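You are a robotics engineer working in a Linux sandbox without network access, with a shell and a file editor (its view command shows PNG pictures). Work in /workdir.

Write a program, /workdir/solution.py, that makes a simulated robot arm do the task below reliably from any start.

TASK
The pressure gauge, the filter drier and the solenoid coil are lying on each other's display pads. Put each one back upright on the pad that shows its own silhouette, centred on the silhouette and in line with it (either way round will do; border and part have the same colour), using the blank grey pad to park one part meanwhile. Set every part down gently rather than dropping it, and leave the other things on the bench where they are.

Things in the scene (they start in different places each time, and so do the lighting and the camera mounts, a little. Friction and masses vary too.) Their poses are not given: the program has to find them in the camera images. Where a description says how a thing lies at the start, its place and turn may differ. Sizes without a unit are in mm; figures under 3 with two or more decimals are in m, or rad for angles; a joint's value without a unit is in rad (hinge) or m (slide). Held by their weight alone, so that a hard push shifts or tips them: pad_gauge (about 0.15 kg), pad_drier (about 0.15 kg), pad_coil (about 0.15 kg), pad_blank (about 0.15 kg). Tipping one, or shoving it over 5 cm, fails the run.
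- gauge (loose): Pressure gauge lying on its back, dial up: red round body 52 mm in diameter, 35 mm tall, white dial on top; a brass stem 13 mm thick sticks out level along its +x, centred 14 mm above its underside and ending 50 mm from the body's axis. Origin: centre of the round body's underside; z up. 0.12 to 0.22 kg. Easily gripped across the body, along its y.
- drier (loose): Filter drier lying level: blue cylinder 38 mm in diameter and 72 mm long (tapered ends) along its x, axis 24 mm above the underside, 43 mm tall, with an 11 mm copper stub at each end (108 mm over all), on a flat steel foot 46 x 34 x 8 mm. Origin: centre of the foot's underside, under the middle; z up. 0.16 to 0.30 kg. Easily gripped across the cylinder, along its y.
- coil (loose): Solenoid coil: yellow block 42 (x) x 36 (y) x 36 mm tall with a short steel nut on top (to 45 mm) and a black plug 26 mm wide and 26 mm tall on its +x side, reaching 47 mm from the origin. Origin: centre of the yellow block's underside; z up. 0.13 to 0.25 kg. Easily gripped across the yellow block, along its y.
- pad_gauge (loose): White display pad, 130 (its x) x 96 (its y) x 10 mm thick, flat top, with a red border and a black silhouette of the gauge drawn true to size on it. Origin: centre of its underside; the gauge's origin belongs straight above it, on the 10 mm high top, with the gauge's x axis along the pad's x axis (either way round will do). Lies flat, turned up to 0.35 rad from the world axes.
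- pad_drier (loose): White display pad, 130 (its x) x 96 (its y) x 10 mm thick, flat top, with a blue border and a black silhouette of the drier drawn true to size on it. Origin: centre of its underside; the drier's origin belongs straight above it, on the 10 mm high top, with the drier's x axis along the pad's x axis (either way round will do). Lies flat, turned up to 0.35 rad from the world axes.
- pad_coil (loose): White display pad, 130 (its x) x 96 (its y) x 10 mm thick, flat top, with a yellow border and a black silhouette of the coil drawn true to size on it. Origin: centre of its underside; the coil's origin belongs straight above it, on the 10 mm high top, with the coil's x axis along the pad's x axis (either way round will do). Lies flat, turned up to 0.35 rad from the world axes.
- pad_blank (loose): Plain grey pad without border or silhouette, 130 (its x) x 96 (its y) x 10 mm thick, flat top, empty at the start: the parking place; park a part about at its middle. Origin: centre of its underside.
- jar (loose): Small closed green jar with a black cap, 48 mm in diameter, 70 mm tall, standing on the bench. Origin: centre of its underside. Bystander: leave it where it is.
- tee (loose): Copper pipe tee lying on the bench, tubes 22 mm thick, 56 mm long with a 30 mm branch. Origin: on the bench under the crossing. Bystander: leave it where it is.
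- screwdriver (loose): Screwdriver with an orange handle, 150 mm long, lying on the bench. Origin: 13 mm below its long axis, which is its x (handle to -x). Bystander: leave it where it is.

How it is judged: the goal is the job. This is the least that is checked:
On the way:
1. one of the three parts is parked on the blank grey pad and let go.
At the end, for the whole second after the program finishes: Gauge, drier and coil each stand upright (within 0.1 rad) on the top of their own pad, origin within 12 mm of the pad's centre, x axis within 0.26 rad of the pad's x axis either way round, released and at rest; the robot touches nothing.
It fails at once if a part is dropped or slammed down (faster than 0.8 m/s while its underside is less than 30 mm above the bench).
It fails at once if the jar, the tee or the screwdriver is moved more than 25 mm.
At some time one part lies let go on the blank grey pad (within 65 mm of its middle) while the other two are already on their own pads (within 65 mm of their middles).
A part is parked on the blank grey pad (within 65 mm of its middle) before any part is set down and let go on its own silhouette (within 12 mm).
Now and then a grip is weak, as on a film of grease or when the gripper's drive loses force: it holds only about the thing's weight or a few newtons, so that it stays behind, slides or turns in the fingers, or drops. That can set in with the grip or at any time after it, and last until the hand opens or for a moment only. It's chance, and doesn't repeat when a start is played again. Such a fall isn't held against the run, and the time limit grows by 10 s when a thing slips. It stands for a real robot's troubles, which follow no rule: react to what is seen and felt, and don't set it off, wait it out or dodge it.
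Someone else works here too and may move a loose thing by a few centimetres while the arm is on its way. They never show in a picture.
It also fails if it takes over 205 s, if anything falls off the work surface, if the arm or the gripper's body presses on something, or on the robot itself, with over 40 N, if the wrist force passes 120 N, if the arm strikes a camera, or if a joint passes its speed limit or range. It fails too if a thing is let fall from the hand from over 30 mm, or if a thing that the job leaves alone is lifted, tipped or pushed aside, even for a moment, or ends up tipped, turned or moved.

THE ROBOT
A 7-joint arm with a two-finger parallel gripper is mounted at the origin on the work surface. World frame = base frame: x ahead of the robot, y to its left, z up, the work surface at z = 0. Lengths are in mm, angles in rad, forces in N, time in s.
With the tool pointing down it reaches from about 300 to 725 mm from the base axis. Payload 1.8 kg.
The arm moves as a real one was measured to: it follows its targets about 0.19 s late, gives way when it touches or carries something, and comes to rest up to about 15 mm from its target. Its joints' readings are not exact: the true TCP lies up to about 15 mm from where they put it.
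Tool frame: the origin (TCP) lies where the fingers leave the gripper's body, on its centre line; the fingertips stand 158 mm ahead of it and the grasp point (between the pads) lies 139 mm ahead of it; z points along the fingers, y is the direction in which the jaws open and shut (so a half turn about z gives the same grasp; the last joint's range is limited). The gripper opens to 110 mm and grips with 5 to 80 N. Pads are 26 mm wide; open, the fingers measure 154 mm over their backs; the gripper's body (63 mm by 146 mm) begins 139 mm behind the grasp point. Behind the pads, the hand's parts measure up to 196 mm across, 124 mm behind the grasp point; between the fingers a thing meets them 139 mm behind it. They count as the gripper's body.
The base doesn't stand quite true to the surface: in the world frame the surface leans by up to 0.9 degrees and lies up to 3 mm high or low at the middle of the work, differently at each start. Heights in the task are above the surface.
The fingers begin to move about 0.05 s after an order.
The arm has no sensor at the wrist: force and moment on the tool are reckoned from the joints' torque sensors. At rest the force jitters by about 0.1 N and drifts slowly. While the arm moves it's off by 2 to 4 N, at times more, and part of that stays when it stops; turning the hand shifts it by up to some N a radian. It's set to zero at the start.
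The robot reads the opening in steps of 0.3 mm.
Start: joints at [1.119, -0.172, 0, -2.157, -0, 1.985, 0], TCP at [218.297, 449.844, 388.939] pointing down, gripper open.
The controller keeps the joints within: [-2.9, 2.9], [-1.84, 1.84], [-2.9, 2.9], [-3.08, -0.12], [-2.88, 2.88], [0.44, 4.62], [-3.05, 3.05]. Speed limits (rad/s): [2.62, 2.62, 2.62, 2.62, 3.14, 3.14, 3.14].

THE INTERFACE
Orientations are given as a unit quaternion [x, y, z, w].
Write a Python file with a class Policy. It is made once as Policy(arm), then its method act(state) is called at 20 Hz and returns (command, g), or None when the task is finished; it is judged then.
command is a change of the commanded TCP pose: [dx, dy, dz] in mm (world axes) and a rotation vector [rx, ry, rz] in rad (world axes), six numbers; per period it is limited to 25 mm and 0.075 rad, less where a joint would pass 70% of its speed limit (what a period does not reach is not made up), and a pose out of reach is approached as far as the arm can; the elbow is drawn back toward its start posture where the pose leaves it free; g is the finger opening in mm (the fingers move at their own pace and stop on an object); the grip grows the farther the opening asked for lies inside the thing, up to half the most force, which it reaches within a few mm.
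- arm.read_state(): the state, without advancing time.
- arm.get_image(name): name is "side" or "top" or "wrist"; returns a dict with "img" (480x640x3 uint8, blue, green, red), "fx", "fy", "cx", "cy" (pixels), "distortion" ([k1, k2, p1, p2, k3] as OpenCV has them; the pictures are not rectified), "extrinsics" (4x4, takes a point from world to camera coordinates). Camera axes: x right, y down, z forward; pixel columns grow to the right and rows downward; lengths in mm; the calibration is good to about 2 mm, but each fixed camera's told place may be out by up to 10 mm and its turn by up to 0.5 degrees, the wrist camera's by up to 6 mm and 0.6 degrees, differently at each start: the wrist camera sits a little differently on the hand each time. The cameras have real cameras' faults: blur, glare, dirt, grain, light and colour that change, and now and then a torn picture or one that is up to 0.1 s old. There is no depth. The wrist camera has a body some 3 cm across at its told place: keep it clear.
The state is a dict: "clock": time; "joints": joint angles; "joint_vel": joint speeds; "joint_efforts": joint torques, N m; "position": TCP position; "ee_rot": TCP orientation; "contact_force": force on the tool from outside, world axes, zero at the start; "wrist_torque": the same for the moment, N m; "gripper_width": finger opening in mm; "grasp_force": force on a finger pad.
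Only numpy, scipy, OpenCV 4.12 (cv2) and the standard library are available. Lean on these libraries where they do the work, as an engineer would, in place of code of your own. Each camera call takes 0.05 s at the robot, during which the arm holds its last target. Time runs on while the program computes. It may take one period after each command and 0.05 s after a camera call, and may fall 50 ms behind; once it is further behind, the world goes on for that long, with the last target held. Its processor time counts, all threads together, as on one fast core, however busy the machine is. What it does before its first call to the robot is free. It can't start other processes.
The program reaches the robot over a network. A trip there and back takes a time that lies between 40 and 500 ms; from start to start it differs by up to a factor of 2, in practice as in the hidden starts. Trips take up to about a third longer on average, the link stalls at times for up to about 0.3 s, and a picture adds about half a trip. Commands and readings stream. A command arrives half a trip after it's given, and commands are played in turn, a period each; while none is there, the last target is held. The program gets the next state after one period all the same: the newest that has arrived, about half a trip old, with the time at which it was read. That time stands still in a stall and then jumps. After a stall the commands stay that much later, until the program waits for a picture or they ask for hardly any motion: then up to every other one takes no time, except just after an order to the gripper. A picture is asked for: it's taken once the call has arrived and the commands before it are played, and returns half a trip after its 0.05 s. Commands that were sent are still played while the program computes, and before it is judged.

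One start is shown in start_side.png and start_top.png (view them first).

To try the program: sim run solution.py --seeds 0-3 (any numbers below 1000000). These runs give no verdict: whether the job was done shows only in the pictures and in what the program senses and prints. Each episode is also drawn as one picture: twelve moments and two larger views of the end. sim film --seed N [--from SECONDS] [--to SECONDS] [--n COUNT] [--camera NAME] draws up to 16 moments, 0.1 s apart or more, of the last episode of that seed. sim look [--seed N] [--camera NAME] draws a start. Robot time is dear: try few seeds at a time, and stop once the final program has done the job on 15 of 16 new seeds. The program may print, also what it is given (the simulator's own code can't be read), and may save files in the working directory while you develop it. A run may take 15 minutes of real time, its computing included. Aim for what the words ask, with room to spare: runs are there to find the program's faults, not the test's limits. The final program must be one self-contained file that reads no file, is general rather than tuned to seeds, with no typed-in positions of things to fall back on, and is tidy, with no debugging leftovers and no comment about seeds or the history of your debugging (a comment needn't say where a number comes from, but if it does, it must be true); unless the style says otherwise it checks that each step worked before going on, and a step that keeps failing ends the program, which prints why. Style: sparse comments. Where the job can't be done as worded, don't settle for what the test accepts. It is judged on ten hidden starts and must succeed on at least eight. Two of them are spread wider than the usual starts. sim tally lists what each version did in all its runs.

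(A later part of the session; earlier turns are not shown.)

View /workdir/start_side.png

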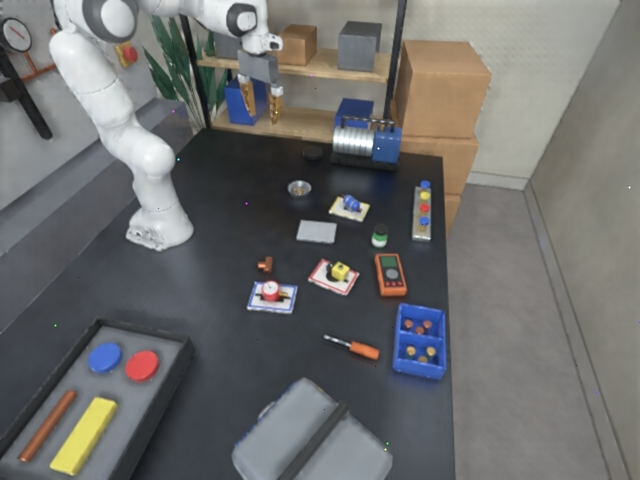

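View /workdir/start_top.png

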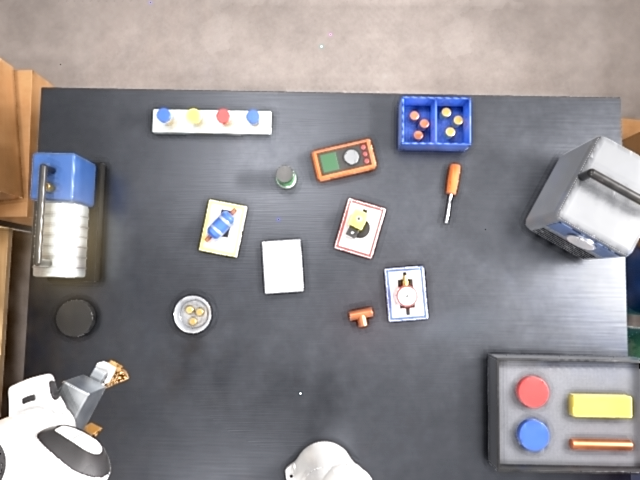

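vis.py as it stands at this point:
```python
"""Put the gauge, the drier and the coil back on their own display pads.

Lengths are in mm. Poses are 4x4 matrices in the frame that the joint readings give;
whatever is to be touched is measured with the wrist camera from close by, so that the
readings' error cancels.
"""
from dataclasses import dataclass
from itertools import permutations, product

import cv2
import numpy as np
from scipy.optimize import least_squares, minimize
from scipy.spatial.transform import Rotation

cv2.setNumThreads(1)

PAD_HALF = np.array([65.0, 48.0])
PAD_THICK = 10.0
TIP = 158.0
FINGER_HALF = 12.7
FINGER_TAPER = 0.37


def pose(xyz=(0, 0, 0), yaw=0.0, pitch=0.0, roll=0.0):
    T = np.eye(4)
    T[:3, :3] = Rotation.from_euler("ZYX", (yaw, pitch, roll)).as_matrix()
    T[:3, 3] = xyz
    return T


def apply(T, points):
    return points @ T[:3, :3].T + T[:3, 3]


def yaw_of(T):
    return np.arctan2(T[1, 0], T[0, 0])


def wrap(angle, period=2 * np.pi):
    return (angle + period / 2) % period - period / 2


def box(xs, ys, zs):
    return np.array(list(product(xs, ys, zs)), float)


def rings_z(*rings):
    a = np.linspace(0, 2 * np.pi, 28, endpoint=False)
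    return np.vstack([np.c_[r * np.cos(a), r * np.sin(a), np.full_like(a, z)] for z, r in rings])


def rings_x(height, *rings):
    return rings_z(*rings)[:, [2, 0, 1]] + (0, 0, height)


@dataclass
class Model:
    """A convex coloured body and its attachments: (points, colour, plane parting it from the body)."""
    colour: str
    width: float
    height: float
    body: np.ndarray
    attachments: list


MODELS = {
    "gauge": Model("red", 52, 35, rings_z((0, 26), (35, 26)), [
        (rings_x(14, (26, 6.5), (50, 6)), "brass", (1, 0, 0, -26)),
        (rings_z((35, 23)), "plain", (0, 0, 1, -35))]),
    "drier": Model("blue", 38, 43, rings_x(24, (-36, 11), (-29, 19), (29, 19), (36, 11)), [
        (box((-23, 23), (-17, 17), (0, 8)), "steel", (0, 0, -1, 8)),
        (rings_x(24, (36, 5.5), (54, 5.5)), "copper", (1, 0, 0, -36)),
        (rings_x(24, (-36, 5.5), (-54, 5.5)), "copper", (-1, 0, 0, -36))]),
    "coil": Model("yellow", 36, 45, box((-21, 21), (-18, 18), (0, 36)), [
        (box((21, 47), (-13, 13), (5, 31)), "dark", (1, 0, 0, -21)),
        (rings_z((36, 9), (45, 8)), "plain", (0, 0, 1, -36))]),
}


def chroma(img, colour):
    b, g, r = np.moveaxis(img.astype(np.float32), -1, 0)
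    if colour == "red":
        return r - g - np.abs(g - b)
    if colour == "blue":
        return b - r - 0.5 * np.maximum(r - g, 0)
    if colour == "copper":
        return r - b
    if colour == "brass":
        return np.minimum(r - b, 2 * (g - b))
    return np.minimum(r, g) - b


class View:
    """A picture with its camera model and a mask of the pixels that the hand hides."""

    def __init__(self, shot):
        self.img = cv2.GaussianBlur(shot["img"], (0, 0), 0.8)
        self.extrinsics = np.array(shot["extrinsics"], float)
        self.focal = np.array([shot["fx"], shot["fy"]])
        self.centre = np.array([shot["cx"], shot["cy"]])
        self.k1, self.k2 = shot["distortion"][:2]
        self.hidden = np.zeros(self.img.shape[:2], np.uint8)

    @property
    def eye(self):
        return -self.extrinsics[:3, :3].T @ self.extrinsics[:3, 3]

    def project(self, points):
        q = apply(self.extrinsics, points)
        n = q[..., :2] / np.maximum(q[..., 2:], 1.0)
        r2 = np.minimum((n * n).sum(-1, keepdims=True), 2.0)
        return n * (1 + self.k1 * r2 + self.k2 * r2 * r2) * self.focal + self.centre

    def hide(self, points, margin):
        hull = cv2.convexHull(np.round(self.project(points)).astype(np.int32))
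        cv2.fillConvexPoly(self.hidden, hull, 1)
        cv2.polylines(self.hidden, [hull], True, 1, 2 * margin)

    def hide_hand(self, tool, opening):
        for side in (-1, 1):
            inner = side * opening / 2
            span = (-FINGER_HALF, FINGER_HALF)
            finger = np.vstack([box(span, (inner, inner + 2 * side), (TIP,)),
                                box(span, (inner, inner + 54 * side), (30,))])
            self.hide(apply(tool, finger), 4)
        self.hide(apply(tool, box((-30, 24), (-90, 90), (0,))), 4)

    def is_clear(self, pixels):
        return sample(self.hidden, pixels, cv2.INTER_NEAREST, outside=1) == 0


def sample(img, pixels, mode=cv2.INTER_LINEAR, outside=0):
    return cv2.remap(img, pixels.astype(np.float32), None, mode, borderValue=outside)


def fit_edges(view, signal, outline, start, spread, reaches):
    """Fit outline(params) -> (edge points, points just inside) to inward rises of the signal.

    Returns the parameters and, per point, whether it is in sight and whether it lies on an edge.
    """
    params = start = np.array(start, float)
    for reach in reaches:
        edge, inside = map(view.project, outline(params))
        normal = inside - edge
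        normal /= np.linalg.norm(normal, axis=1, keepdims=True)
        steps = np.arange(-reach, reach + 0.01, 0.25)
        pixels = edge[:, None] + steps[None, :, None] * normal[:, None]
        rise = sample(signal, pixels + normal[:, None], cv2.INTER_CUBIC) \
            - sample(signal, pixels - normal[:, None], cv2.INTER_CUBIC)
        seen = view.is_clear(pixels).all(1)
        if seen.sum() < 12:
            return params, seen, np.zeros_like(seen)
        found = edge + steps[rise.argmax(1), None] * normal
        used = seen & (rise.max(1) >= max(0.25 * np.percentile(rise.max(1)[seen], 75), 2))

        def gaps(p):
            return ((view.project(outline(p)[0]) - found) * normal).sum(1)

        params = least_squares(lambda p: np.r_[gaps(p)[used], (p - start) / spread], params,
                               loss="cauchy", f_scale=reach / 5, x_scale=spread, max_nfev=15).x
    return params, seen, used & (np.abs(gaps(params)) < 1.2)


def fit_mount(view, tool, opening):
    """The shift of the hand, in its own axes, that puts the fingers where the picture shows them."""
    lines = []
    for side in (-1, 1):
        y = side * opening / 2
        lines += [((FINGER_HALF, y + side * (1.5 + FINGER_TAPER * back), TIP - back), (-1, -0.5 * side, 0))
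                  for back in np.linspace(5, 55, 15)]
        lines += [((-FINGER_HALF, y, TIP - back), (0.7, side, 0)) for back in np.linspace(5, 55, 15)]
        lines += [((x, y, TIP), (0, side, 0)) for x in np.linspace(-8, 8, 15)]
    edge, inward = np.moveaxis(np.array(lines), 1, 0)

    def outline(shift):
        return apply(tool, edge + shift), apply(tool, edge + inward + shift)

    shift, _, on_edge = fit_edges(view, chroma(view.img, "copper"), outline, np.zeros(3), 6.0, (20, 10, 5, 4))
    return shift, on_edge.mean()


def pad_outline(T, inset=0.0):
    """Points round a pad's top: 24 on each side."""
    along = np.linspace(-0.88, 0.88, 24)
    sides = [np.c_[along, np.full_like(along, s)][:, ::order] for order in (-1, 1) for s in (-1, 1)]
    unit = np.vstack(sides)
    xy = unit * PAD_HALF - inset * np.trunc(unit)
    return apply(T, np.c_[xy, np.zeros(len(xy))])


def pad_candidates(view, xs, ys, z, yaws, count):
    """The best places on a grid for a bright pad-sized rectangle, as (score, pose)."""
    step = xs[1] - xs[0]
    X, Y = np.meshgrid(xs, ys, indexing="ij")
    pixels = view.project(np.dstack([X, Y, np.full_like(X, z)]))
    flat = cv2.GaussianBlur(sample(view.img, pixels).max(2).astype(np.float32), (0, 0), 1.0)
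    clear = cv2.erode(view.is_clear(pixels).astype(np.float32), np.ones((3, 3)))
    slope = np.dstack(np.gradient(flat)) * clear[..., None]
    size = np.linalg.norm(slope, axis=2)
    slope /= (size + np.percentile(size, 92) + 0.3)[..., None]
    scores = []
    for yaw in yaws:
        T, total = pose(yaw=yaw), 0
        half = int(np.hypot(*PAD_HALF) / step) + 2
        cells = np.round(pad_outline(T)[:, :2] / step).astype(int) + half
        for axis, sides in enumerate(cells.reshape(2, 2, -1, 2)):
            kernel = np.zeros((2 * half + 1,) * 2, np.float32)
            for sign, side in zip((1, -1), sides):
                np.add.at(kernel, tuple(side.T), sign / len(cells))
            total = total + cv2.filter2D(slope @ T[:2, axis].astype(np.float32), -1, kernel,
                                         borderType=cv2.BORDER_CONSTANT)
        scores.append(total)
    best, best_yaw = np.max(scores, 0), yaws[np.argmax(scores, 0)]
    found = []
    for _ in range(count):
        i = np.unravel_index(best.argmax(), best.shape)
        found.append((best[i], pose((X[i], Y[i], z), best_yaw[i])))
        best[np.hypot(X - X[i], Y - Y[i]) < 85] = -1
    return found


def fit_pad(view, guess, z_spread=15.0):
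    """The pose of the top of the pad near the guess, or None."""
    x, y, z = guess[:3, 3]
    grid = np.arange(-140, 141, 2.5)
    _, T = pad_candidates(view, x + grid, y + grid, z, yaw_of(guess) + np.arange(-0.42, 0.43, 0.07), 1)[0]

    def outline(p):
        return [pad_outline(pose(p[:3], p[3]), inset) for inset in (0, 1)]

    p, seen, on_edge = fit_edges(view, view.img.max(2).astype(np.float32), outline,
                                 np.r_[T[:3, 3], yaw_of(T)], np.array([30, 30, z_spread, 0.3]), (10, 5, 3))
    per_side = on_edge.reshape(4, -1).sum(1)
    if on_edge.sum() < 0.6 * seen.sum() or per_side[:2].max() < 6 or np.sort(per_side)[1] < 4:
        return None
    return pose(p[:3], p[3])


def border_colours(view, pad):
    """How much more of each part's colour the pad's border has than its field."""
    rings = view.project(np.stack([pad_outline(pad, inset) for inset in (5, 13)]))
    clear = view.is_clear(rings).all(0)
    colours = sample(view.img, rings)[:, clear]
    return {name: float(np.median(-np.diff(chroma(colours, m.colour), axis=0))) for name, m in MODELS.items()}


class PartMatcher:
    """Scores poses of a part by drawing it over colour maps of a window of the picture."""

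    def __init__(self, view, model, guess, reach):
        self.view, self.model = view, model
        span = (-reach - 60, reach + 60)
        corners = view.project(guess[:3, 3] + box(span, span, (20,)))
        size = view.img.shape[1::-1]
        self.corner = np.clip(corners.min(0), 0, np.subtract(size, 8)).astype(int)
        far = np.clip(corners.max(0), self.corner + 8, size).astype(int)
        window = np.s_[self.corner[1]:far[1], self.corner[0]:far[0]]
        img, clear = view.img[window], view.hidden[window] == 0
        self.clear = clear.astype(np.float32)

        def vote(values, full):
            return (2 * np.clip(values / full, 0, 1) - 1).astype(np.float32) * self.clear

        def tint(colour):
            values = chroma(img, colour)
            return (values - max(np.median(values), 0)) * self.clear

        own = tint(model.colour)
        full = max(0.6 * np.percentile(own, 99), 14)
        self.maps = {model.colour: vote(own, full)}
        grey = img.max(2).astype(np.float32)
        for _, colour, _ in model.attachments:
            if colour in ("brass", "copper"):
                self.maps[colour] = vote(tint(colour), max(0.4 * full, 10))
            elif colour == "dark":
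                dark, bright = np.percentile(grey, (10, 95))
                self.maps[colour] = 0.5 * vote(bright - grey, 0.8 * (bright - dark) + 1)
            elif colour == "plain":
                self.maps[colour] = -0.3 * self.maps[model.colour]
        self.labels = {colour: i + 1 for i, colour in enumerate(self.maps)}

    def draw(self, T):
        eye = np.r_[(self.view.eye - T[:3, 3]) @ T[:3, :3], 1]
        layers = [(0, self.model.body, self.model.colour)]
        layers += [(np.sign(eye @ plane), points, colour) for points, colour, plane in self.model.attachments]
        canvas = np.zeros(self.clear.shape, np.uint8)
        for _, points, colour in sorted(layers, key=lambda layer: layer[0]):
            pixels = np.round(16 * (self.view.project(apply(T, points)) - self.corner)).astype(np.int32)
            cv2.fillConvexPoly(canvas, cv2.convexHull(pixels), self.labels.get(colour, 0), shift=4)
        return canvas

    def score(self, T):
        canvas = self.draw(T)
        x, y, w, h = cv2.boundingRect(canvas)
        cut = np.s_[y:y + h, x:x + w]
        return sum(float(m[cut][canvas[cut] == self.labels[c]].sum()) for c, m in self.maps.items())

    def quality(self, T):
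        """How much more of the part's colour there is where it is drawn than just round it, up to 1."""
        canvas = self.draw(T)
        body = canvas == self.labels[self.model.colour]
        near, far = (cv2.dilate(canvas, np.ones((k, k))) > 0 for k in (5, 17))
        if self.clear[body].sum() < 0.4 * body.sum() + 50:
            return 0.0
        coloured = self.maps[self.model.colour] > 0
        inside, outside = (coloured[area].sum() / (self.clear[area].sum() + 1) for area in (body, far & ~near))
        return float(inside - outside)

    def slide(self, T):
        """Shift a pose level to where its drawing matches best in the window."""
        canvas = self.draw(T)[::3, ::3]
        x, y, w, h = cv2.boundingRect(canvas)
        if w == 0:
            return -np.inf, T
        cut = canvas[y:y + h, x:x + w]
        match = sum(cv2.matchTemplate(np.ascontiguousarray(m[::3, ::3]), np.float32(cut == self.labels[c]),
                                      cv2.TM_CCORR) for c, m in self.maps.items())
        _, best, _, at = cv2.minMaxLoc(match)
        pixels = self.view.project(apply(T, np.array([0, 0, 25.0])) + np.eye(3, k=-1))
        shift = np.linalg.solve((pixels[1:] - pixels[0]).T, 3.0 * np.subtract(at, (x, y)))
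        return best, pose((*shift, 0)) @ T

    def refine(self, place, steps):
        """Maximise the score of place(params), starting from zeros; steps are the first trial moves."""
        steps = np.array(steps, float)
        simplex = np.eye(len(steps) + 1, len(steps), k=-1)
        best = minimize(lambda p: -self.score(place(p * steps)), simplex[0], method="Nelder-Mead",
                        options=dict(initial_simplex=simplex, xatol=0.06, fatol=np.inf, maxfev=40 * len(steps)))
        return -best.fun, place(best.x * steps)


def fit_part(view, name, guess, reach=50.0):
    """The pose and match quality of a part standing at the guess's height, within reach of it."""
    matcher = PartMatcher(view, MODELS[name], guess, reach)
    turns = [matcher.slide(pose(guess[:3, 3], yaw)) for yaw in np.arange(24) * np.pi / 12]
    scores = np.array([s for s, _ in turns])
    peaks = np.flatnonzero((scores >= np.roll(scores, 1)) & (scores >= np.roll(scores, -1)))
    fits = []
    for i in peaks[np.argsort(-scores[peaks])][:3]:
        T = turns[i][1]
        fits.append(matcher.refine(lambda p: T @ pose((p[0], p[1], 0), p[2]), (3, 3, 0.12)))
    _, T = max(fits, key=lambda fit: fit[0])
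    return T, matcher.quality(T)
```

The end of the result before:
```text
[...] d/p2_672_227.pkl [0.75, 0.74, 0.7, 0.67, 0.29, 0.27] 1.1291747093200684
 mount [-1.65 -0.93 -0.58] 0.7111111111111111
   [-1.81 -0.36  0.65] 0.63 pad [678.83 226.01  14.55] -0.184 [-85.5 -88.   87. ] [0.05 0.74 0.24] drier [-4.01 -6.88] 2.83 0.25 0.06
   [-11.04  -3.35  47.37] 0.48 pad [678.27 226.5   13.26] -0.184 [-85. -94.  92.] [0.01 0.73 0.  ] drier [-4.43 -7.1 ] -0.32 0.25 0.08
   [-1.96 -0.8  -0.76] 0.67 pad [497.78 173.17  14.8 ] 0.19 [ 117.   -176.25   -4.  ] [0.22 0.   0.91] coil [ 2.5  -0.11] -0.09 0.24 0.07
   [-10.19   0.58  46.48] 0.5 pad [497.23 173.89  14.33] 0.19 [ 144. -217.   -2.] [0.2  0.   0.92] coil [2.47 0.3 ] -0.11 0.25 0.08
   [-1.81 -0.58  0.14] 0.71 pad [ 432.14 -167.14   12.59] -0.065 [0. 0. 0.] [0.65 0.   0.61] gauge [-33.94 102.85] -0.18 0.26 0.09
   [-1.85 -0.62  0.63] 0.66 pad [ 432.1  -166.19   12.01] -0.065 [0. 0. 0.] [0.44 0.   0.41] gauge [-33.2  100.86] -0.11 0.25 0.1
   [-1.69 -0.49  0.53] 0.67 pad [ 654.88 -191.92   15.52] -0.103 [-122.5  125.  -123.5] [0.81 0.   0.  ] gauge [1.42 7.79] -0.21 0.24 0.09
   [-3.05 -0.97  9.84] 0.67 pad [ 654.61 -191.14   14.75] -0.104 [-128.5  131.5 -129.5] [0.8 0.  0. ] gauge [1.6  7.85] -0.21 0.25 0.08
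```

```bash
cd /workdir; sed -i 's/FINGER_TAPER = 0.37/FINGER_TAPER = 0.44/; s/(1.5 + FINGER_TAPER/(1.0 + FINGER_TAPER/; s/inner + 54 \* side/inner + 58 * side/; s/np.arange(-140, 141, 2.5)/np.arange(-141, 142, 3.0)/' vis.py
cat > ctl.py <<'E'


def fit_held(view, name, guess, hand):
    """The pose and match quality of a part in the fingers, which may have slid or turned there."""
    matcher = PartMatcher(view, MODELS[name], guess, 25)
    _, T = matcher.refine(lambda p: guess @ pose((p[0], p[1], 0), p[2]), (3, 2, 0.08))
    return T, matcher.quality(T)


class Failure(Exception):
    """A step did not work."""


class Hand:
    """Moves the hand and takes its pictures.

    A place is (x, y, z, yaw, pitch, roll) of a frame between the fingertips whose z points up the fingers.
    """
    TOOL = pose((0, 0, TIP), roll=np.pi)

    def __init__(self, arm):
        self.arm = arm
        self.state = arm.read_state()
        self.opening = OPEN
        self.goal = self.here = self.reading()
        self.sent = self.goal.copy()
        self.bias = np.zeros(6)
        self.mount = self.told_mount = None
        self.gripped = None

    @staticmethod
    def matrix(place):
        return pose(place[:3], *place[3:])

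    @staticmethod
    def place(T):
        return np.r_[T[:3, 3], Rotation.from_matrix(T[:3, :3]).as_euler("ZYX")]

    def reading(self):
        T = pose(self.state["position"])
        T[:3, :3] = Rotation.from_quat(self.state["ee_rot"]).as_matrix()
        return self.place(T @ inv(self.TOOL))

    @property
    def push(self):
        return self.state["contact_force"][2]

    def step(self, place):
        a, b = (self.matrix(p) @ self.TOOL for p in (self.sent, place))
        self.sent = place
        yield np.r_[b[:3, 3] - a[:3, 3], Rotation.from_matrix(b[:3, :3] @ a[:3, :3].T).as_rotvec()], self.opening
        if self.gripped and self.state["gripper_width"] < self.gripped - 8:
            self.gripped = None
            raise Failure("the part slipped out of the fingers")

    def wait(self, seconds):
        for _ in range(round(seconds / PERIOD)):
            yield from self.step(self.sent)

    def move(self, goal, speed=230.0, push_limit=np.inf):
        """Go in a straight line; stops and returns False if pushed up by more than the limit."""
        goal = np.r_[goal, np.zeros(6 - len(goal))]
        if np.linalg.norm((goal - self.goal)[:2]) > 60:
            self.bias = 0.3 * self.bias
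        start, change = self.sent, goal + self.bias - self.sent
        length = np.linalg.norm(change[:3])
        seconds = max(length / speed, np.sqrt(length / 200), np.linalg.norm(change[3:]) / 0.85, 0.15)
        for u in np.linspace(0, 1, int(seconds / PERIOD) + 2)[1:]:
            yield from self.step(start + change * u * u * (3 - 2 * u))
            self.goal = self.sent - self.bias
            if self.push > push_limit:
                return False
        return True

    def rise(self, z):
        if self.goal[2] < z:
            yield from self.move(np.r_[self.goal[:2], z, self.goal[3:]], 150)

    def calibrate(self):
        """Find how the wrist camera really sits on the hand, from where it sees the open fingers."""
        view = View(self.arm.get_image("wrist"))
        self.state = self.arm.read_state()
        tool = self.matrix(self.reading()) @ self.TOOL
        if self.told_mount is None:
            self.told_mount = view.extrinsics @ tool
        shift, quality = fit_mount(view, tool, self.state["gripper_width"])
        self.mount = self.told_mount @ pose(shift)
        return quality > 0.45 and np.abs(shift).max() < 12

    def look(self, settle=0.45):
        """Come to rest and take a wrist picture; notes how far the arm stands from its goal."""
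        yield from self.wait(settle)
        view = View(self.arm.get_image("wrist"))
        self.state = self.arm.read_state()
        tool = inv(view.extrinsics) @ self.told_mount
        view.extrinsics = self.mount @ inv(tool)
        view.hide_hand(tool, self.state["gripper_width"])
        self.here = self.place(tool @ inv(self.TOOL))
        return view

    def trim(self):
        """Make later moves allow for the offset at which the arm was last seen to rest."""
        limit = np.array([15, 15, 10, 0.08, 0.06, 0.06])
        self.bias = np.clip(self.sent - self.here, -limit, limit)
        self.goal = self.sent - self.bias


class Policy:
    def __init__(self, arm):
        self.arm = arm
        self.hand = Hand(arm)
        self.pads = {}
        self.parts = {}
        self.bench = np.zeros(3)
        self.script = self.run()

    def act(self, state):
        self.hand.state = state
        return next(self.script, None)

    def run(self):
        try:
            yield from self.job()
            print("done: every part stands on its own pad")
        except Failure as why:
            print(f"stopped: {why}")

    def job(self):
        lies_on = yield from self.survey()
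        first = min(MODELS, key=lambda name: distance(self.parts[name], pose(self.hand.goal[:3])))
        second = lies_on[first]
        for name, pad in ((first, "blank"), (second, second), (lies_on[second], lies_on[second]), (first, first)):
            yield from self.transfer(name, pad)
        for name in (lies_on[second], second):
            yield from self.transfer(name, name)

    def bench_z(self, xy):
        return self.bench @ (*xy[:2], 1)

    def travel(self, xy, yaw, height=TRAVEL):
        hand = self.hand
        yield from hand.rise(self.bench_z(hand.goal) + TRAVEL)
        if not hand.gripped:
            hand.opening = OPEN
        yield from hand.move((*xy[:2], self.bench_z(xy) + height, yaw))

    def find_pads(self):
        xs, ys, yaws = np.arange(200, 840, 3.0), np.arange(-600, 600, 3.0), np.arange(-0.6, 0.61, 0.1)
        for camera in ("top", "side", "top"):
            found = pad_candidates(View(self.arm.get_image(camera)), xs, ys, PAD_THICK, yaws, 5)
            if found[3][0] > 1.4 * found[4][0]:
                break
        return [T for _, T in found[:4]]

    def survey(self):
        """Find the pads and look at each; returns the pad that each part lies on."""
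        hand = self.hand
        guesses = sorted(self.find_pads(), key=lambda T: -T[1, 3])
        for _ in range(TRIES):
            if hand.calibrate():
                break
            yield from hand.move(hand.goal + (40, -40, 0, 0, 0, 0))
            yield from hand.wait(0.5)
        else:
            raise Failure("the wrist camera does not show the fingers")
        pads, borders, fits = [], [], []
        for guess in guesses:
            yield from self.travel(guess[:3, 3], yaw_of(guess), TRAVEL + 15)
            for _ in range(TRIES):
                view = yield from hand.look(0.3)
                pad = fit_pad(view, guess)
                if pad is not None:
                    break
            else:
                raise Failure("a pad seen from afar is not there")
            pads.append(pad)
            borders.append(border_colours(view, pad))
            fits.append({name: fit_part(view, name, pad, 25) for name in MODELS})
        order = max(permutations(range(4)), key=lambda p: sum(borders[i][name] for i, name in zip(p, MODELS)))
        index = dict(zip((*MODELS, "blank"), order))
        self.pads = {name: pads[i] for name, i in index.items()}

        def match(name, pad):
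            T, quality = fits[index[pad]][name]
            return quality * is_over(T, self.pads[pad])

        names = list(MODELS)
        lies_on = max((dict(zip(names, np.roll(names, k).tolist())) for k in (1, 2)),
                      key=lambda plan: sum(match(*pair) for pair in plan.items()))
        self.parts = {name: fits[index[pad]][name][0] for name, pad in lies_on.items()}
        tops = np.array([T[:3, 3] for T in pads])
        rows = np.vstack([np.c_[tops[:, :2], np.ones(4)], np.eye(2, 3) * 60])
        self.bench = np.linalg.lstsq(rows, np.r_[tops[:, 2] - PAD_THICK, 0, 0], rcond=None)[0]
        return lies_on

    def see(self, view, name, reach=50):
        """Update a part's pose, and that of the pad under it, from a picture; True if it was seen."""
        guess = self.parts[name]
        for _ in range(2):
            under = [key for key, pad in self.pads.items() if is_over(guess, pad)]
            z = self.bench_z(guess[:3, 3])
            if under:
                self.see_pad(view, under[0])
                z = self.pads[under[0]][2, 3]
            T, quality = fit_part(view, name, pose((*guess[:2, 3], z)), reach)
            if quality < SEEN:
                return False
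            self.parts[name] = guess = T
            if under == [key for key, pad in self.pads.items() if is_over(T, pad)]:
                break
        return True

    def see_pad(self, view, key):
        pad = fit_pad(view, self.pads[key], 4.0)
        if pad is not None:
            self.pads[key] = pad
        return pad is not None

    def grip_yaw(self, name):
        T = self.parts[name]
        middle = np.arctan2(T[1, 3], T[0, 3]) / 2
        return middle + wrap(yaw_of(T) - middle, np.pi)

    def locate(self, name):
        """Bring the open hand over a part and measure it."""
        hand = self.hand
        for _ in range(TRIES + 1):
            yield from self.travel(self.parts[name][:3, 3], self.grip_yaw(name))
            view = yield from hand.look()
            if not self.see(view, name):
                yield from self.search(name)
            elif distance(self.parts[name], pose(hand.here[:3])) < 20:
                return
        raise Failure(f"no steady view of the {name}")

    def search(self, name):
        """Look for a lost part from higher up, first where it was last known to be."""
        last = self.parts[name][:2, 3]
        spots = sorted(product((420, 600), (-330, -110, 110, 330)), key=lambda xy: np.hypot(*(xy - last)))
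        for xy in (last, *spots):
            yield from self.travel(np.subtract(xy, (40, 0)), 0.0, 220)
            view = yield from self.hand.look()
            self.parts[name] = pose((*xy, 0))
            if self.see(view, name, 130):
                return
        raise Failure(f"the {name} is nowhere to be seen")

    def is_placed(self, name, key, slack=1.0):
        part, pad = self.parts[name], self.pads[key]
        if key == "blank":
            return distance(part, pad) < 20
        return distance(part, pad) < 4 * slack and abs(wrap(yaw_of(part) - yaw_of(pad), np.pi)) < 0.08 * slack

    def transfer(self, name, key):
        """Bring a part to a pad, until it is seen to stand there."""
        why = None
        for attempt in range(2 * TRIES):
            yield from self.locate(name)
            if self.is_placed(name, key, 1 + 0.2 * attempt):
                return
            try:
                held = yield from self.pick(name)
                yield from self.put(name, key, held)
                why = "it was not centred"
            except Failure as failure:
                why = failure
                print(f"{name}: {why}")
                yield from self.recover(name)
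        raise Failure(f"could not put the {name} on the {key} pad: {why}")

    def recover(self, name):
        hand = self.hand
        if hand.gripped:
            raise Failure("still holding")
        at = hand.reading()
        self.parts[name] = pose(at[:3], at[3])
        hand.opening = MODELS[name].width + PLAY
        yield from hand.wait(0.3)

    def pick(self, name):
        """Grip a located part; returns its pose in the hand."""
        hand, model = self.hand, MODELS[name]
        hand.opening = model.width + PLAY

        def grip(above):
            return np.r_[self.parts[name][:3, 3] + (0, 0, above), self.grip_yaw(name)]

        for _ in range(TRIES):
            hand.trim()
            yield from hand.move(grip(model.height + 10))
            view = yield from hand.look()
            if not self.see(view, name):
                raise Failure("it is no longer there")
            off = grip(0) - hand.here[:4]
            if np.hypot(*off[:2]) < 7 and abs(off[3]) < 0.15:
                break
        else:
            raise Failure("could not line the hand up with it")
        limit = hand.push + 10
        for _ in range(TRIES):
            hand.trim()
            free = yield from hand.move(grip(GRIP_HEIGHT), 60, limit)
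            view = yield from hand.look()
            if not free or hand.push > limit:
                raise Failure("the fingers met something on the way down")
            if np.abs(grip(GRIP_HEIGHT)[:3] - hand.here[:3]).max() < 3:
                break
        hand.opening = model.width - 16
        view = yield from hand.look(0.5)
        width = hand.state["gripper_width"]
        if abs(width - model.width) > 4:
            raise Failure(f"the fingers closed to {width:.0f} mm")
        hand.gripped = width
        self.parts[name], _ = fit_held(view, name, self.parts[name], hand.here)
        return inv(hand.matrix(hand.here)) @ self.parts[name]

    def put(self, name, key, held):
        hand, model = self.hand, MODELS[name]

        def over(above):
            pad = self.pads[key]
            turned = pose(yaw=np.pi * round(yaw_of(held) / np.pi))
            return hand.place(pose((0, 0, above)) @ pad @ turned @ inv(held))

        def measure():
            view = yield from hand.look()
            here = hand.matrix(hand.here)
            T, quality = fit_held(view, name, here @ held, hand.here)
            view.hide(apply(T, np.vstack([model.body] + [a[0] for a in model.attachments])), 4)
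            return inv(here) @ T, quality, self.see_pad(view, key)

        goal = over(0)
        yield from self.travel(goal[:3] - (15, 0, 0), goal[3])
        held, quality, ok = yield from measure()
        for _ in range(TRIES):
            hand.trim()
            yield from hand.move(over(14), 100)
            held, quality, ok = yield from measure()
            if np.hypot(*(over(0) - hand.here)[:2]) < 5:
                break
        hand.trim()
        free = hand.push
        for depth in (1, 4, 7, 10, 13):
            yield from hand.move(over(-depth), 20, free + 7)
            yield from hand.look(0.3)
            if hand.push > free + 3.5:
                break
        else:
            raise Failure("felt no pad under it")
        hand.gripped = None
        hand.opening = model.width + PLAY
        self.parts[name] = hand.matrix(hand.here) @ held
        yield from hand.wait(0.35)


def distance(a, b):
    return np.hypot(*(a[:2, 3] - b[:2, 3]))


def is_over(T, pad):
    return bool((np.abs(apply(inv(pad), T[:3, 3])[:2]) < PAD_HALF).all())
E
python3 - <<'E'
s=open('/workdir/vis.py').read()
s=s.replace("import numpy as np\n","import numpy as np\nfrom numpy.linalg import inv\n")
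s=s.replace("FINGER_TAPER = 0.44\n","""FINGER_TAPER = 0.44
PERIOD = 0.05
OPEN = 110.0
PLAY = 24.0  # how much wider than a part the fingers are held beside it
GRIP_HEIGHT = 7.0  # fingertips above a part's underside
TRAVEL = 94.0  # fingertips above the bench; a carried part clears the jar
SEEN = 0.4  # least match quality of a part
TRIES = 3
""")
open('/workdir/vis.py','w').write(s)
E
cat > dbg.py <<'E'


import pickle, time as _t
np.set_printoptions(precision=2, suppress=True, linewidth=200)
_L = dict(states=[], views=[], lines=[])
_P = [None]
def _say(*a):
    _L['lines'].append(f"{_P[0].hand.state['clock']:6.2f} " + ' '.join(str(x) for x in a))
def _wrapf(name, fmt):
    f = globals()[name]
    def g(*a, **k):
        r = f(*a, **k); _say('   ', name, fmt(a, r))
        if hasattr(a[0], 'fits'): a[0].fits.append((name, a[1:], r))
        return r
    globals()[name] = g
def _f(T): return None if T is None else Hand.place(T)
_wrapf('fit_pad', lambda a, r: _f(r))
_wrapf('fit_part', lambda a, r: f"{a[1]} {_f(r[0])} q={r[1]:.2f}")
_wrapf('fit_held', lambda a, r: f"{a[1]} inhand {_f(inv(Hand.matrix(_P[0].hand.here))@r[0])} q={r[1]:.2f}")
_wrapf('fit_mount', lambda a, r: r)
_vi = View.__init__
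def _init(s, shot):
    _vi(s, shot); s.fits = []
    _L['views'].append(dict(t=_P[0].hand.state['clock'], shot={**shot, 'img': cv2.imencode('.jpg', shot['img'], [1, 97])[1]}, v=s))
View.__init__ = _init
_look = Hand.look
def _lk(s, *a, **k):
    v = yield from _look(s, *a, **k)
    _L['views'][-1].update(here=s.here, width=s.state['gripper_width'], t=s.state['clock'])
    _say('  look', len(_L['views'])-1, s.here, 'err', (s.here-s.goal)[:4], 'F', s.state['contact_force'], 'w', round(s.state['gripper_width'], 1), round(s.state['grasp_force'], 1))
    return v
Hand.look = _lk
def _wrapg(name):
    f = getattr(Policy, name)
    def g(s, *a, **k):
        _say(name, [x for x in a if isinstance(x, str)])
        try: r = yield from f(s, *a, **k)
        except Failure as e:
            _say('FAIL', name, e); raise
        if name == 'transfer':
            rel = Hand.place(inv(s.pads[a[1]]) @ s.parts[a[0]]); _say('PLACED', a, rel)
            if a[1] != 'blank': _L.setdefault('res', {})[a[0]] = (round(float(np.hypot(*rel[:2])), 1), round(float(wrap(rel[3], np.pi)), 2))
        return r
    setattr(Policy, name, g)
for _n in ('transfer', 'locate', 'search', 'pick', 'put', 'recover', 'set_upright', 'set_down'):
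    if hasattr(Policy, _n): _wrapg(_n)
_Pol = Policy
class Policy(_Pol):
    def __init__(s, arm):
        _P[0] = s; super().__init__(arm); s.saved = 0
    def act(s, st):
        _L['states'].append((st, s.hand.sent, s.hand.opening))
        try: r = super().act(st)
        except Exception:
            import traceback; traceback.print_exc(); print(traceback.format_exc()); r = None
        if r is None or st['clock'] > s.saved + 25:
            s.saved = st['clock']
            import hashlib
            tag = hashlib.md5(_L['views'][0]['shot']['extrinsics'].round(1).tobytes()).hexdigest()[:5]
            if s.saved < 30 or r is None: print('tag', tag, _L.get('res', '') if r is None else '')
            out = dict(_L, views=[{**{k: x for k, x in v.items() if k != 'v'}, 'E': v['v'].extrinsics, 'hidden': np.packbits(v['v'].hidden), 'fits': [(n, [x for x in a if not callable(x)], r_) for n, a, r_ in v['v'].fits]} for v in _L['views']])
            pickle.dump(out, open(f'd/r_{tag}.pkl', 'wb')); open(f'd/r_{tag}.txt', 'w').write('\n'.join(_L['lines']))
        return r
E
cat > mk.sh <<'E'
cat vis.py ctl.py > solution.py; cat solution.py dbg.py > dev.py
E
sh mk.sh; time sim run dev.py --seeds 1; cat d/r_*.txt
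```

```text
seed 1: ran (93.87 s, 5.49 s of it while the program computed)
  peaks (forces smoothed over 0.04 s; joint_speed as a share of its limit): {'wrist_N': 3.5, 'joint_speed': 0.38}
  printed:
    tag 6b1fe 
    drier: the fingers closed to 33 mm
    drier: the fingers closed to 34 mm
    drier: the fingers closed to 34 mm
    drier: the fingers closed to 34 mm
    drier: the fingers closed to 34 mm
    drier: the fingers closed to 34 mm
    stopped: could not put the drier on the drier pad: the fingers closed to 34 mm
    tag 6b1fe {'gauge': (0.5, 0.06)}
seed 1 drawn, picture: /workdir/pics/film_8_1.png
1 run
  1.21     fit_mount (array([-3.37, -3.26, -0.18]), np.float64(0.8111111111111111))
  4.16   look 2 [637.31 253.98 105.16   0.02  -0.01  -0.01] err [-0.69 -7.02 -3.84  0.02] F [-4.31  0.94 -1.72] w 109.9 0.0
  4.16     fit_pad [657.1  242.2   10.94  -0.04   0.     0.  ]
  4.16     fit_part gauge [633.38 298.    10.94   2.27   0.     0.  ] q=0.00
  4.16     fit_part drier [650.24 243.52  10.94  -1.81   0.     0.  ] q=0.02
  4.16     fit_part coil [617.85 149.    10.94   0.45   0.     0.  ] q=0.00
  6.16   look 3 [586.45  75.87 105.73  -0.12   0.02  -0.  ] err [ 2.45 -2.13 -3.27 -0.02] F [-4.72 -0.27  0.26] w 109.9 0.0
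  6.16     fit_pad [603.23  58.33  12.7   -0.07   0.     0.  ]
  6.16     fit_part gauge [597.48  54.65  12.7   -0.31   0.     0.  ] q=0.78
  6.16     fit_part drier [503.24 -67.27  12.7    2.16   0.     0.  ] q=0.00
  6.16     fit_part coil [556.3  -36.75  12.7    0.68   0.     0.  ] q=0.00
  8.15   look 4 [467.24 -48.48 106.89  -0.02   0.02   0.01] err [ 0.24 -0.48 -2.11 -0.02] F [-2.31 -0.49  1.44] w 109.9 0.0
  8.15     fit_pad [481.05 -70.6   13.42   0.02   0.     0.  ]
  8.15     fit_part gauge [540.66 -27.77  13.42  -1.6    0.     0.  ] q=0.09
  8.15     fit_part drier [492.06 -58.22  13.42   0.08   0.     0.  ] q=0.78
  8.15     fit_part coil [ 435.23 -145.81   13.42    0.05    0.      0.  ] q=0.00
 10.29   look 5 [ 403.52 -246.25  108.88    0.28    0.      0.01] err [-6.48  2.75 -0.12 -0.02] F [-3.28 -0.99 -0.5 ] w 109.9 0.0
 10.29     fit_pad [ 420.78 -276.43   15.78    0.31    0.      0.  ]
 10.29     fit_part gauge [ 450.64 -247.01   15.78   -2.32    0.      0.  ] q=0.27
 10.29     fit_part drier [ 390.9  -359.06   15.78    1.      0.      0.  ] q=0.00
 10.29     fit_part coil [ 440.81 -259.37   15.78   -3.06    0.      0.  ] q=0.90
 10.29 transfer ['coil', 'blank']
 10.29 locate ['coil']
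 12.00   look 6 [ 433.06 -257.99   97.42    0.11    0.02   -0.  ] err [-7.75  1.39 -1.99  0.02] F [-3.22 -0.33 -0.38] w 109.9 0.0
 12.00     fit_pad [ 421.19 -276.36   15.89    0.31    0.      0.  ]
 12.00     fit_part coil [ 440.97 -258.66   15.89   -3.05    0.      0.  ] q=0.90
 12.00 pick ['coil']
 13.57   look 7 [ 442.77 -260.35   70.96    0.09    0.      0.  ] err [ 1.8  -1.69  0.08 -0.01] F [-3.53 -0.17  1.6 ] w 60.1 0.0
 13.57     fit_pad [ 421.44 -275.86   15.94    0.31    0.      0.  ]
 13.57     fit_part coil [ 441.12 -258.26   15.94   -3.05    0.      0.  ] q=0.88
 15.59   look 8 [ 443.44 -258.79   24.25    0.08    0.     -0.  ] err [ 2.32 -0.52  1.31 -0.02] F [-4.2  -0.34  0.9 ] w 60.1 0.0
 16.64   look 9 [ 443.81 -258.49   24.17    0.08   -0.      0.  ] err [ 2.69 -0.22  1.22 -0.02] F [-5.2  -0.37  4.24] w 34.0 39.9
 16.64     fit_held coil inhand [-2.17  0.12 -8.22 -3.14 -0.    0.  ] q=0.91
 16.64 put ['coil', 'blank']
 20.63   look 10 [642.32 240.71  88.87  -0.04  -0.01   0.01] err [-1.93 -1.26 -6.08  0.  ] F [-4.55  0.45 -2.85] w 34.0 39.9
 20.63     fit_held coil inhand [-3.08  0.59 -8.22  3.06 -0.    0.  ] q=0.88
 20.63     fit_pad [657.28 242.69  10.93  -0.04   0.     0.  ]
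 22.36   look 11 [655.47 239.39  32.8    0.02   0.01  -0.01] err [-4.91 -2.83 -0.35 -0.03] F [-4.7   0.25 -2.12] w 34.0 39.9
 22.36     fit_held coil inhand [-2.92  0.51 -8.22  3.09 -0.    0.  ] q=0.91
 22.36     fit_pad [656.38 243.03  10.95  -0.04   0.     0.  ]
 24.11   look 12 [663.29 241.18  22.4    0.01  -0.    -0.01] err [ 4.   -1.36  4.23  0.01] F [-4.6   0.16  2.15] w 34.0 39.9
 24.46 locate ['coil']
 26.27   look 13 [672.15 241.96 100.32   0.    -0.03  -0.  ] err [11.75  0.39  5.37  0.03] F [-2.54  1.64 -0.79] w 109.9 0.0
 26.27     fit_pad [657.25 242.3   10.66  -0.04   0.     0.  ]
 26.27     fit_part coil [660.8  240.45  10.66   3.14   0.     0.  ] q=0.89
 26.27 PLACED ('coil', 'blank') [ 3.62 -1.7   0.   -3.1   0.    0.  ]
 26.27 transfer ['gauge', 'gauge']
 26.27 locate ['gauge']
 28.48   look 14 [602.33  49.42  94.64  -0.29   0.01  -0.02] err [ 4.84 -5.23 -1.97  0.01] F [-2.68  0.55 -0.09] w 109.9 0.0
 28.48     fit_pad [603.22  58.37  12.27  -0.07   0.     0.  ]
 28.48     fit_part gauge [597.83  55.06  12.27  -0.33   0.     0.  ] q=0.83
 28.48 pick ['gauge']
 30.09   look 15 [593.12  56.51  59.34  -0.32  -0.     0.  ] err [-4.71  1.45  2.07  0.01] F [-4.67  0.96  1.15] w 75.9 0.0
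 30.09     fit_pad [602.83  59.17  12.43  -0.07   0.     0.  ]
 30.09     fit_part gauge [597.52  55.85  12.43  -0.32   0.     0.  ] q=0.82
 31.97   look 16 [595.27  56.45  19.4   -0.32   0.     0.  ] err [-2.25  0.6  -0.03 -0.  ] F [-5.81  0.23  1.11] w 75.9 0.0
 32.99   look 17 [595.35  56.74  19.39  -0.32   0.     0.01] err [-2.17  0.89 -0.04 -0.  ] F [-6.23  0.12  2.33] w 49.2 19.0
 32.99     fit_held gauge inhand [ 1.63  0.35 -6.96 -0.02 -0.   -0.01] q=0.81
 32.99 put ['gauge', 'gauge']
 36.36   look 18 [ 406.39 -273.05   94.04    0.31    0.01    0.03] err [ 1.36  3.71 -5.53 -0.03] F [-3.8   0.06 -1.03] w 49.2 19.0
 36.36     fit_held gauge inhand [ 1.08  1.74 -6.97 -0.05 -0.   -0.01] q=0.54
 36.36     fit_pad [ 420.14 -276.99   14.24    0.31    0.      0.  ]
 38.11   look 19 [ 412.99 -278.92   35.61    0.37    0.01   -0.01] err [-6.78  0.12  0.41  0.01] F [-2.46  0.7  -1.24] w 49.2 19.0
 38.11     fit_held gauge inhand [-0.74  2.41 -6.97 -0.06 -0.   -0.01] q=0.35
 38.11     fit_pad [ 420.66 -275.46   14.76    0.31    0.      0.  ]
 39.54   look 20 [ 421.25 -277.74   38.58    0.38   -0.     -0.01] err [-1.   -0.27  2.86  0.  ] F [-2.77  0.55 -1.58] w 49.2 19.0
 39.54     fit_held gauge inhand [ 0.6   1.84 -6.97 -0.04 -0.   -0.01] q=0.49
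 39.54     fit_pad [ 420.71 -275.56   14.88    0.31    0.      0.  ]
 41.49   look 21 [ 418.8  -276.7    22.01    0.36    0.      0.01] err [-1.99  0.82  1.17  0.02] F [-2.06  1.05  0.14] w 49.2 19.0
 42.46   look 22 [ 419.01 -276.71   21.88    0.36    0.      0.01] err [-1.79  0.81  4.04  0.01] F [-2.57  1.27  2.32] w 49.2 19.0
 42.81 locate ['gauge']
 44.61   look 23 [ 431.24 -278.72   99.58    0.35   -0.02    0.  ] err [12.37 -4.03  0.03  0.02] F [-2.01 -1.02  0.04] w 109.9 0.0
 44.61     fit_pad [ 420.17 -277.06   14.59    0.31    0.      0.  ]
 44.61     fit_part gauge [ 419.72 -277.36   14.59    0.37    0.      0.  ] q=0.59
 44.61 PLACED ('gauge', 'gauge') [-0.52 -0.15  0.    0.06  0.    0.  ]
 44.61 transfer ['drier', 'drier']
 44.61 locate ['drier']
 47.06   look 24 [492.19 -56.34  95.44   0.09   0.     0.02] err [ 0.13  1.88 -2.18  0.01] F [-2.91  0.49  0.04] w 109.9 0.0
 47.06     fit_pad [480.98 -70.87  13.54   0.02   0.     0.  ]
 47.06     fit_part drier [491.84 -58.52  13.54  -3.06   0.     0.  ] q=0.77
 47.06 pick ['drier']
 48.62   look 25 [490.61 -58.51  68.36   0.08   0.01   0.  ] err [-1.23  0.01  1.82 -0.  ] F [-2.3   0.27  1.87] w 62.0 0.0
 48.62     fit_pad [480.75 -70.13  13.11   0.02   0.     0.  ]
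 48.62     fit_part drier [491.56 -57.91  13.11   0.09   0.     0.  ] q=0.77
 50.61   look 26 [491.98 -58.45  20.71   0.08  -0.    -0.  ] err [ 0.42 -0.54  0.6  -0.  ] F [-4.09 -0.62  3.02] w 62.0 0.0
 51.68   look 27 [492.05 -58.74  20.67   0.09  -0.    -0.  ] err [ 0.49 -0.83  0.56  0.  ] F [-4.36 -0.16  3.08] w 33.5 39.8
 51.68 FAIL pick the fingers closed to 33 mm
 51.68 recover ['drier']
 51.98 locate ['drier']
 53.80   look 28 [498.53 -63.66  97.15   0.08  -0.02  -0.02] err [ 6.48 -4.92 -0.48 -0.  ] F [-3.52  1.15 -0.19] w 109.9 0.0
 53.80     fit_pad [481.11 -70.51  13.52   0.02   0.     0.  ]
 53.80     fit_part drier [492.19 -59.82  13.52  -3.06   0.     0.  ] q=0.77
 53.80 pick ['drier']
 55.37   look 29 [484.57 -61.57  66.81   0.08   0.03  -0.01] err [-7.62 -1.75  0.29 -0.  ] F [-2.84  1.62  0.21] w 62.0 0.0
 55.37     fit_pad [480.71 -70.06  13.09   0.02   0.     0.  ]
 55.37     fit_part drier [491.72 -60.01  13.09  -3.07   0.     0.  ] q=0.77
 56.73   look 30 [493.59 -59.83  68.62   0.07  -0.    -0.  ] err [ 1.87  0.19  2.53 -0.01] F [-4.29  1.81 -0.36] w 62.0 0.0
 56.73     fit_pad [480.85 -70.18  13.29   0.02   0.     0.  ]
 56.73     fit_part drier [491.74 -59.91  13.29   0.09   0.     0.  ] q=0.77
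 58.75   look 31 [490.92 -58.82  18.5    0.08   0.     0.  ] err [-0.83  1.09 -1.78 -0.01] F [-4.15  1.6   1.08] w 62.0 0.0
 59.81   look 32 [490.98 -58.81  18.52   0.08   0.     0.  ] err [-0.76  1.09 -1.77 -0.01] F [-4.07  1.43  1.01] w 33.7 40.0
 59.81 FAIL pick the fingers closed to 34 mm
 59.81 recover ['drier']
 60.08 locate ['drier']
 61.90   look 33 [497.57 -60.03  94.94   0.08  -0.02  -0.01] err [ 6.59 -1.22 -2.69  0.  ] F [-3.88 -0.47 -0.85] w 109.9 0.0
 61.90     fit_pad [481.   -70.57  13.45   0.02   0.     0.  ]
 61.90     fit_part drier [492.24 -60.11  13.45  -3.06   0.     0.  ] q=0.77
 61.90 pick ['drier']
 63.45   look 34 [483.78 -58.75  66.81   0.08   0.02   0.01] err [-8.47  1.36  0.36 -0.01] F [-2.2  -0.27 -0.45] w 62.0 0.0
 63.45     fit_pad [480.59 -70.16  12.83   0.02   0.     0.  ]
 63.45     fit_part drier [491.79 -59.64  12.83  -3.05   0.     0.  ] q=0.77
 64.88   look 35 [492.73 -59.49  68.37   0.09  -0.    -0.  ] err [ 0.94  0.16  2.54 -0.  ] F [-4.28 -1.1   0.47] w 62.0 0.0
 64.88     fit_pad [480.86 -70.19  13.26   0.02   0.     0.  ]
 64.88     fit_part drier [492.03 -59.44  13.26   0.08   0.     0.  ] q=0.76
 66.88   look 36 [492.03 -58.64  18.24   0.08   0.     0.  ] err [-0.    0.8  -2.02  0.  ] F [-4.13 -0.05  1.09] w 62.0 0.0
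 67.93   look 37 [492.09 -58.7   18.26   0.08   0.     0.  ] err [ 0.06  0.75 -2.    0.  ] F [-4.15 -0.18  0.96] w 33.7 40.0
 67.93 FAIL pick the fingers closed to 34 mm
 67.93 recover ['drier']
 68.23 locate ['drier']
 70.03   look 38 [498.97 -59.43  94.53   0.09  -0.02  -0.  ] err [ 6.87 -0.73 -3.1   0.  ] F [-3.77 -1.05  0.08] w 109.9 0.0
 70.03     fit_pad [481.   -70.6   13.44   0.02   0.     0.  ]
 70.03     fit_part drier [491.81 -59.9   13.44   0.08   0.     0.  ] q=0.77
 70.03 pick ['drier']
 71.53   look 39 [484.31 -58.8   67.16   0.08   0.02   0.01] err [-7.5   1.1   0.72  0.01] F [-2.93  0.04  0.75] w 62.0 0.0
 71.53     fit_pad [480.67 -70.18  12.99   0.02   0.     0.  ]
 71.53     fit_part drier [491.62 -59.8   12.99   0.08   0.     0.  ] q=0.77
 72.84   look 40 [492.96 -59.87  68.56   0.08  -0.     0.  ] err [ 1.34 -0.08  2.56  0.01] F [-4.69  0.14  0.81] w 62.0 0.0
 72.84     fit_pad [480.84 -70.18  13.27   0.02   0.     0.  ]
 72.84     fit_part drier [491.96 -59.78  13.27   0.08   0.     0.  ] q=0.77
 74.88   look 41 [491.58 -59.29  18.7    0.08   0.     0.  ] err [-0.38  0.49 -1.57  0.01] F [-3.48  0.26  1.12] w 62.0 0.0
 75.92   look 42 [491.72 -59.28  18.73   0.08  -0.     0.  ] err [-0.24  0.5  -1.53  0.01] F [-3.51  0.28  1.39] w 33.7 40.0
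 75.92 FAIL pick the fingers closed to 34 mm
 75.92 recover ['drier']
 76.21 locate ['drier']
 78.00   look 43 [498.17 -60.18  94.52   0.08  -0.02  -0.  ] err [ 6.45 -0.91 -3.11  0.  ] F [-3.32 -0.02 -0.54] w 109.9 0.0
 78.00     fit_pad [481.03 -70.58  13.57   0.02   0.     0.  ]
 78.00     fit_part drier [492.2  -60.43  13.57  -3.06   0.     0.  ] q=0.77
 78.00 pick ['drier']
 79.55   look 44 [484.33 -59.05  67.1    0.08   0.02   0.01] err [-7.87  1.38  0.53  0.01] F [-1.94  0.69  0.56] w 62.0 0.0
 79.55     fit_pad [480.67 -70.19  13.01   0.02   0.     0.  ]
 79.55     fit_part drier [491.75 -59.98  13.01   0.08   0.     0.  ] q=0.77
 80.88   look 45 [493.21 -60.15  68.63   0.08  -0.     0.  ] err [ 1.46 -0.17  2.62  0.01] F [-3.21  0.9  -1.04] w 62.0 0.0
 80.88     fit_pad [480.84 -70.16  13.28   0.02   0.     0.  ]
 80.88     fit_part drier [491.69 -60.02  13.28   0.07   0.     0.  ] q=0.76
 82.81   look 46 [491.13 -59.45  18.18   0.07   0.     0.  ] err [-0.56  0.57 -2.1  -0.  ] F [-4.47  0.17  0.81] w 62.0 0.0
 83.88   look 47 [491.21 -59.46  18.2    0.07   0.     0.  ] err [-0.48  0.56 -2.08 -0.  ] F [-4.57  0.09  0.21] w 33.7 40.0
 83.88 FAIL pick the fingers closed to 34 mm
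 83.88 recover ['drier']
 84.17 locate ['drier']
 85.97   look 48 [497.88 -60.16  94.51   0.07  -0.02  -0.  ] err [ 6.67 -0.7  -3.12 -0.  ] F [-3.57  0.24 -0.56] w 109.9 0.0
 85.97     fit_pad [481.05 -70.55  13.57   0.02   0.     0.  ]
 85.97     fit_part drier [492.25 -60.41  13.57  -3.07   0.     0.  ] q=0.77
 85.97 pick ['drier']
 87.53   look 49 [484.22 -58.66  67.14   0.07   0.02   0.01] err [-8.03  1.75  0.57 -0.  ] F [-4.4  -0.84  1.32] w 62.0 0.0
 87.53     fit_pad [480.79 -70.28  13.25   0.02   0.     0.  ]
 87.53     fit_part drier [491.94 -60.17  13.25  -3.06   0.     0.  ] q=0.77
 88.90   look 50 [493.11 -59.76  68.71   0.07  -0.     0.  ] err [ 1.17  0.41  2.46 -0.01] F [-4.94 -0.12  0.32] w 62.0 0.0
 88.90     fit_pad [480.85 -70.21  13.34   0.02   0.     0.  ]
 88.90     fit_part drier [491.6  -60.33  13.34  -3.07   0.     0.  ] q=0.76
 90.90   look 51 [491.42 -59.22  18.24   0.07   0.     0.  ] err [-0.18  1.1  -2.1  -0.01] F [-3.79 -0.23  0.19] w 62.0 0.0
 91.92   look 52 [491.49 -59.27  18.26   0.07   0.     0.  ] err [-0.11  1.06 -2.08 -0.01] F [-4.12 -0.36  0.66] w 33.7 39.9
 91.92 FAIL pick the fingers closed to 34 mm
 91.92 recover ['drier']
 92.22 FAIL transfer could not put the drier on the drier pad: the fingers closed to 34 mm

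real	2m15.067s
user	0m0.032s
sys	0m0.012s
```

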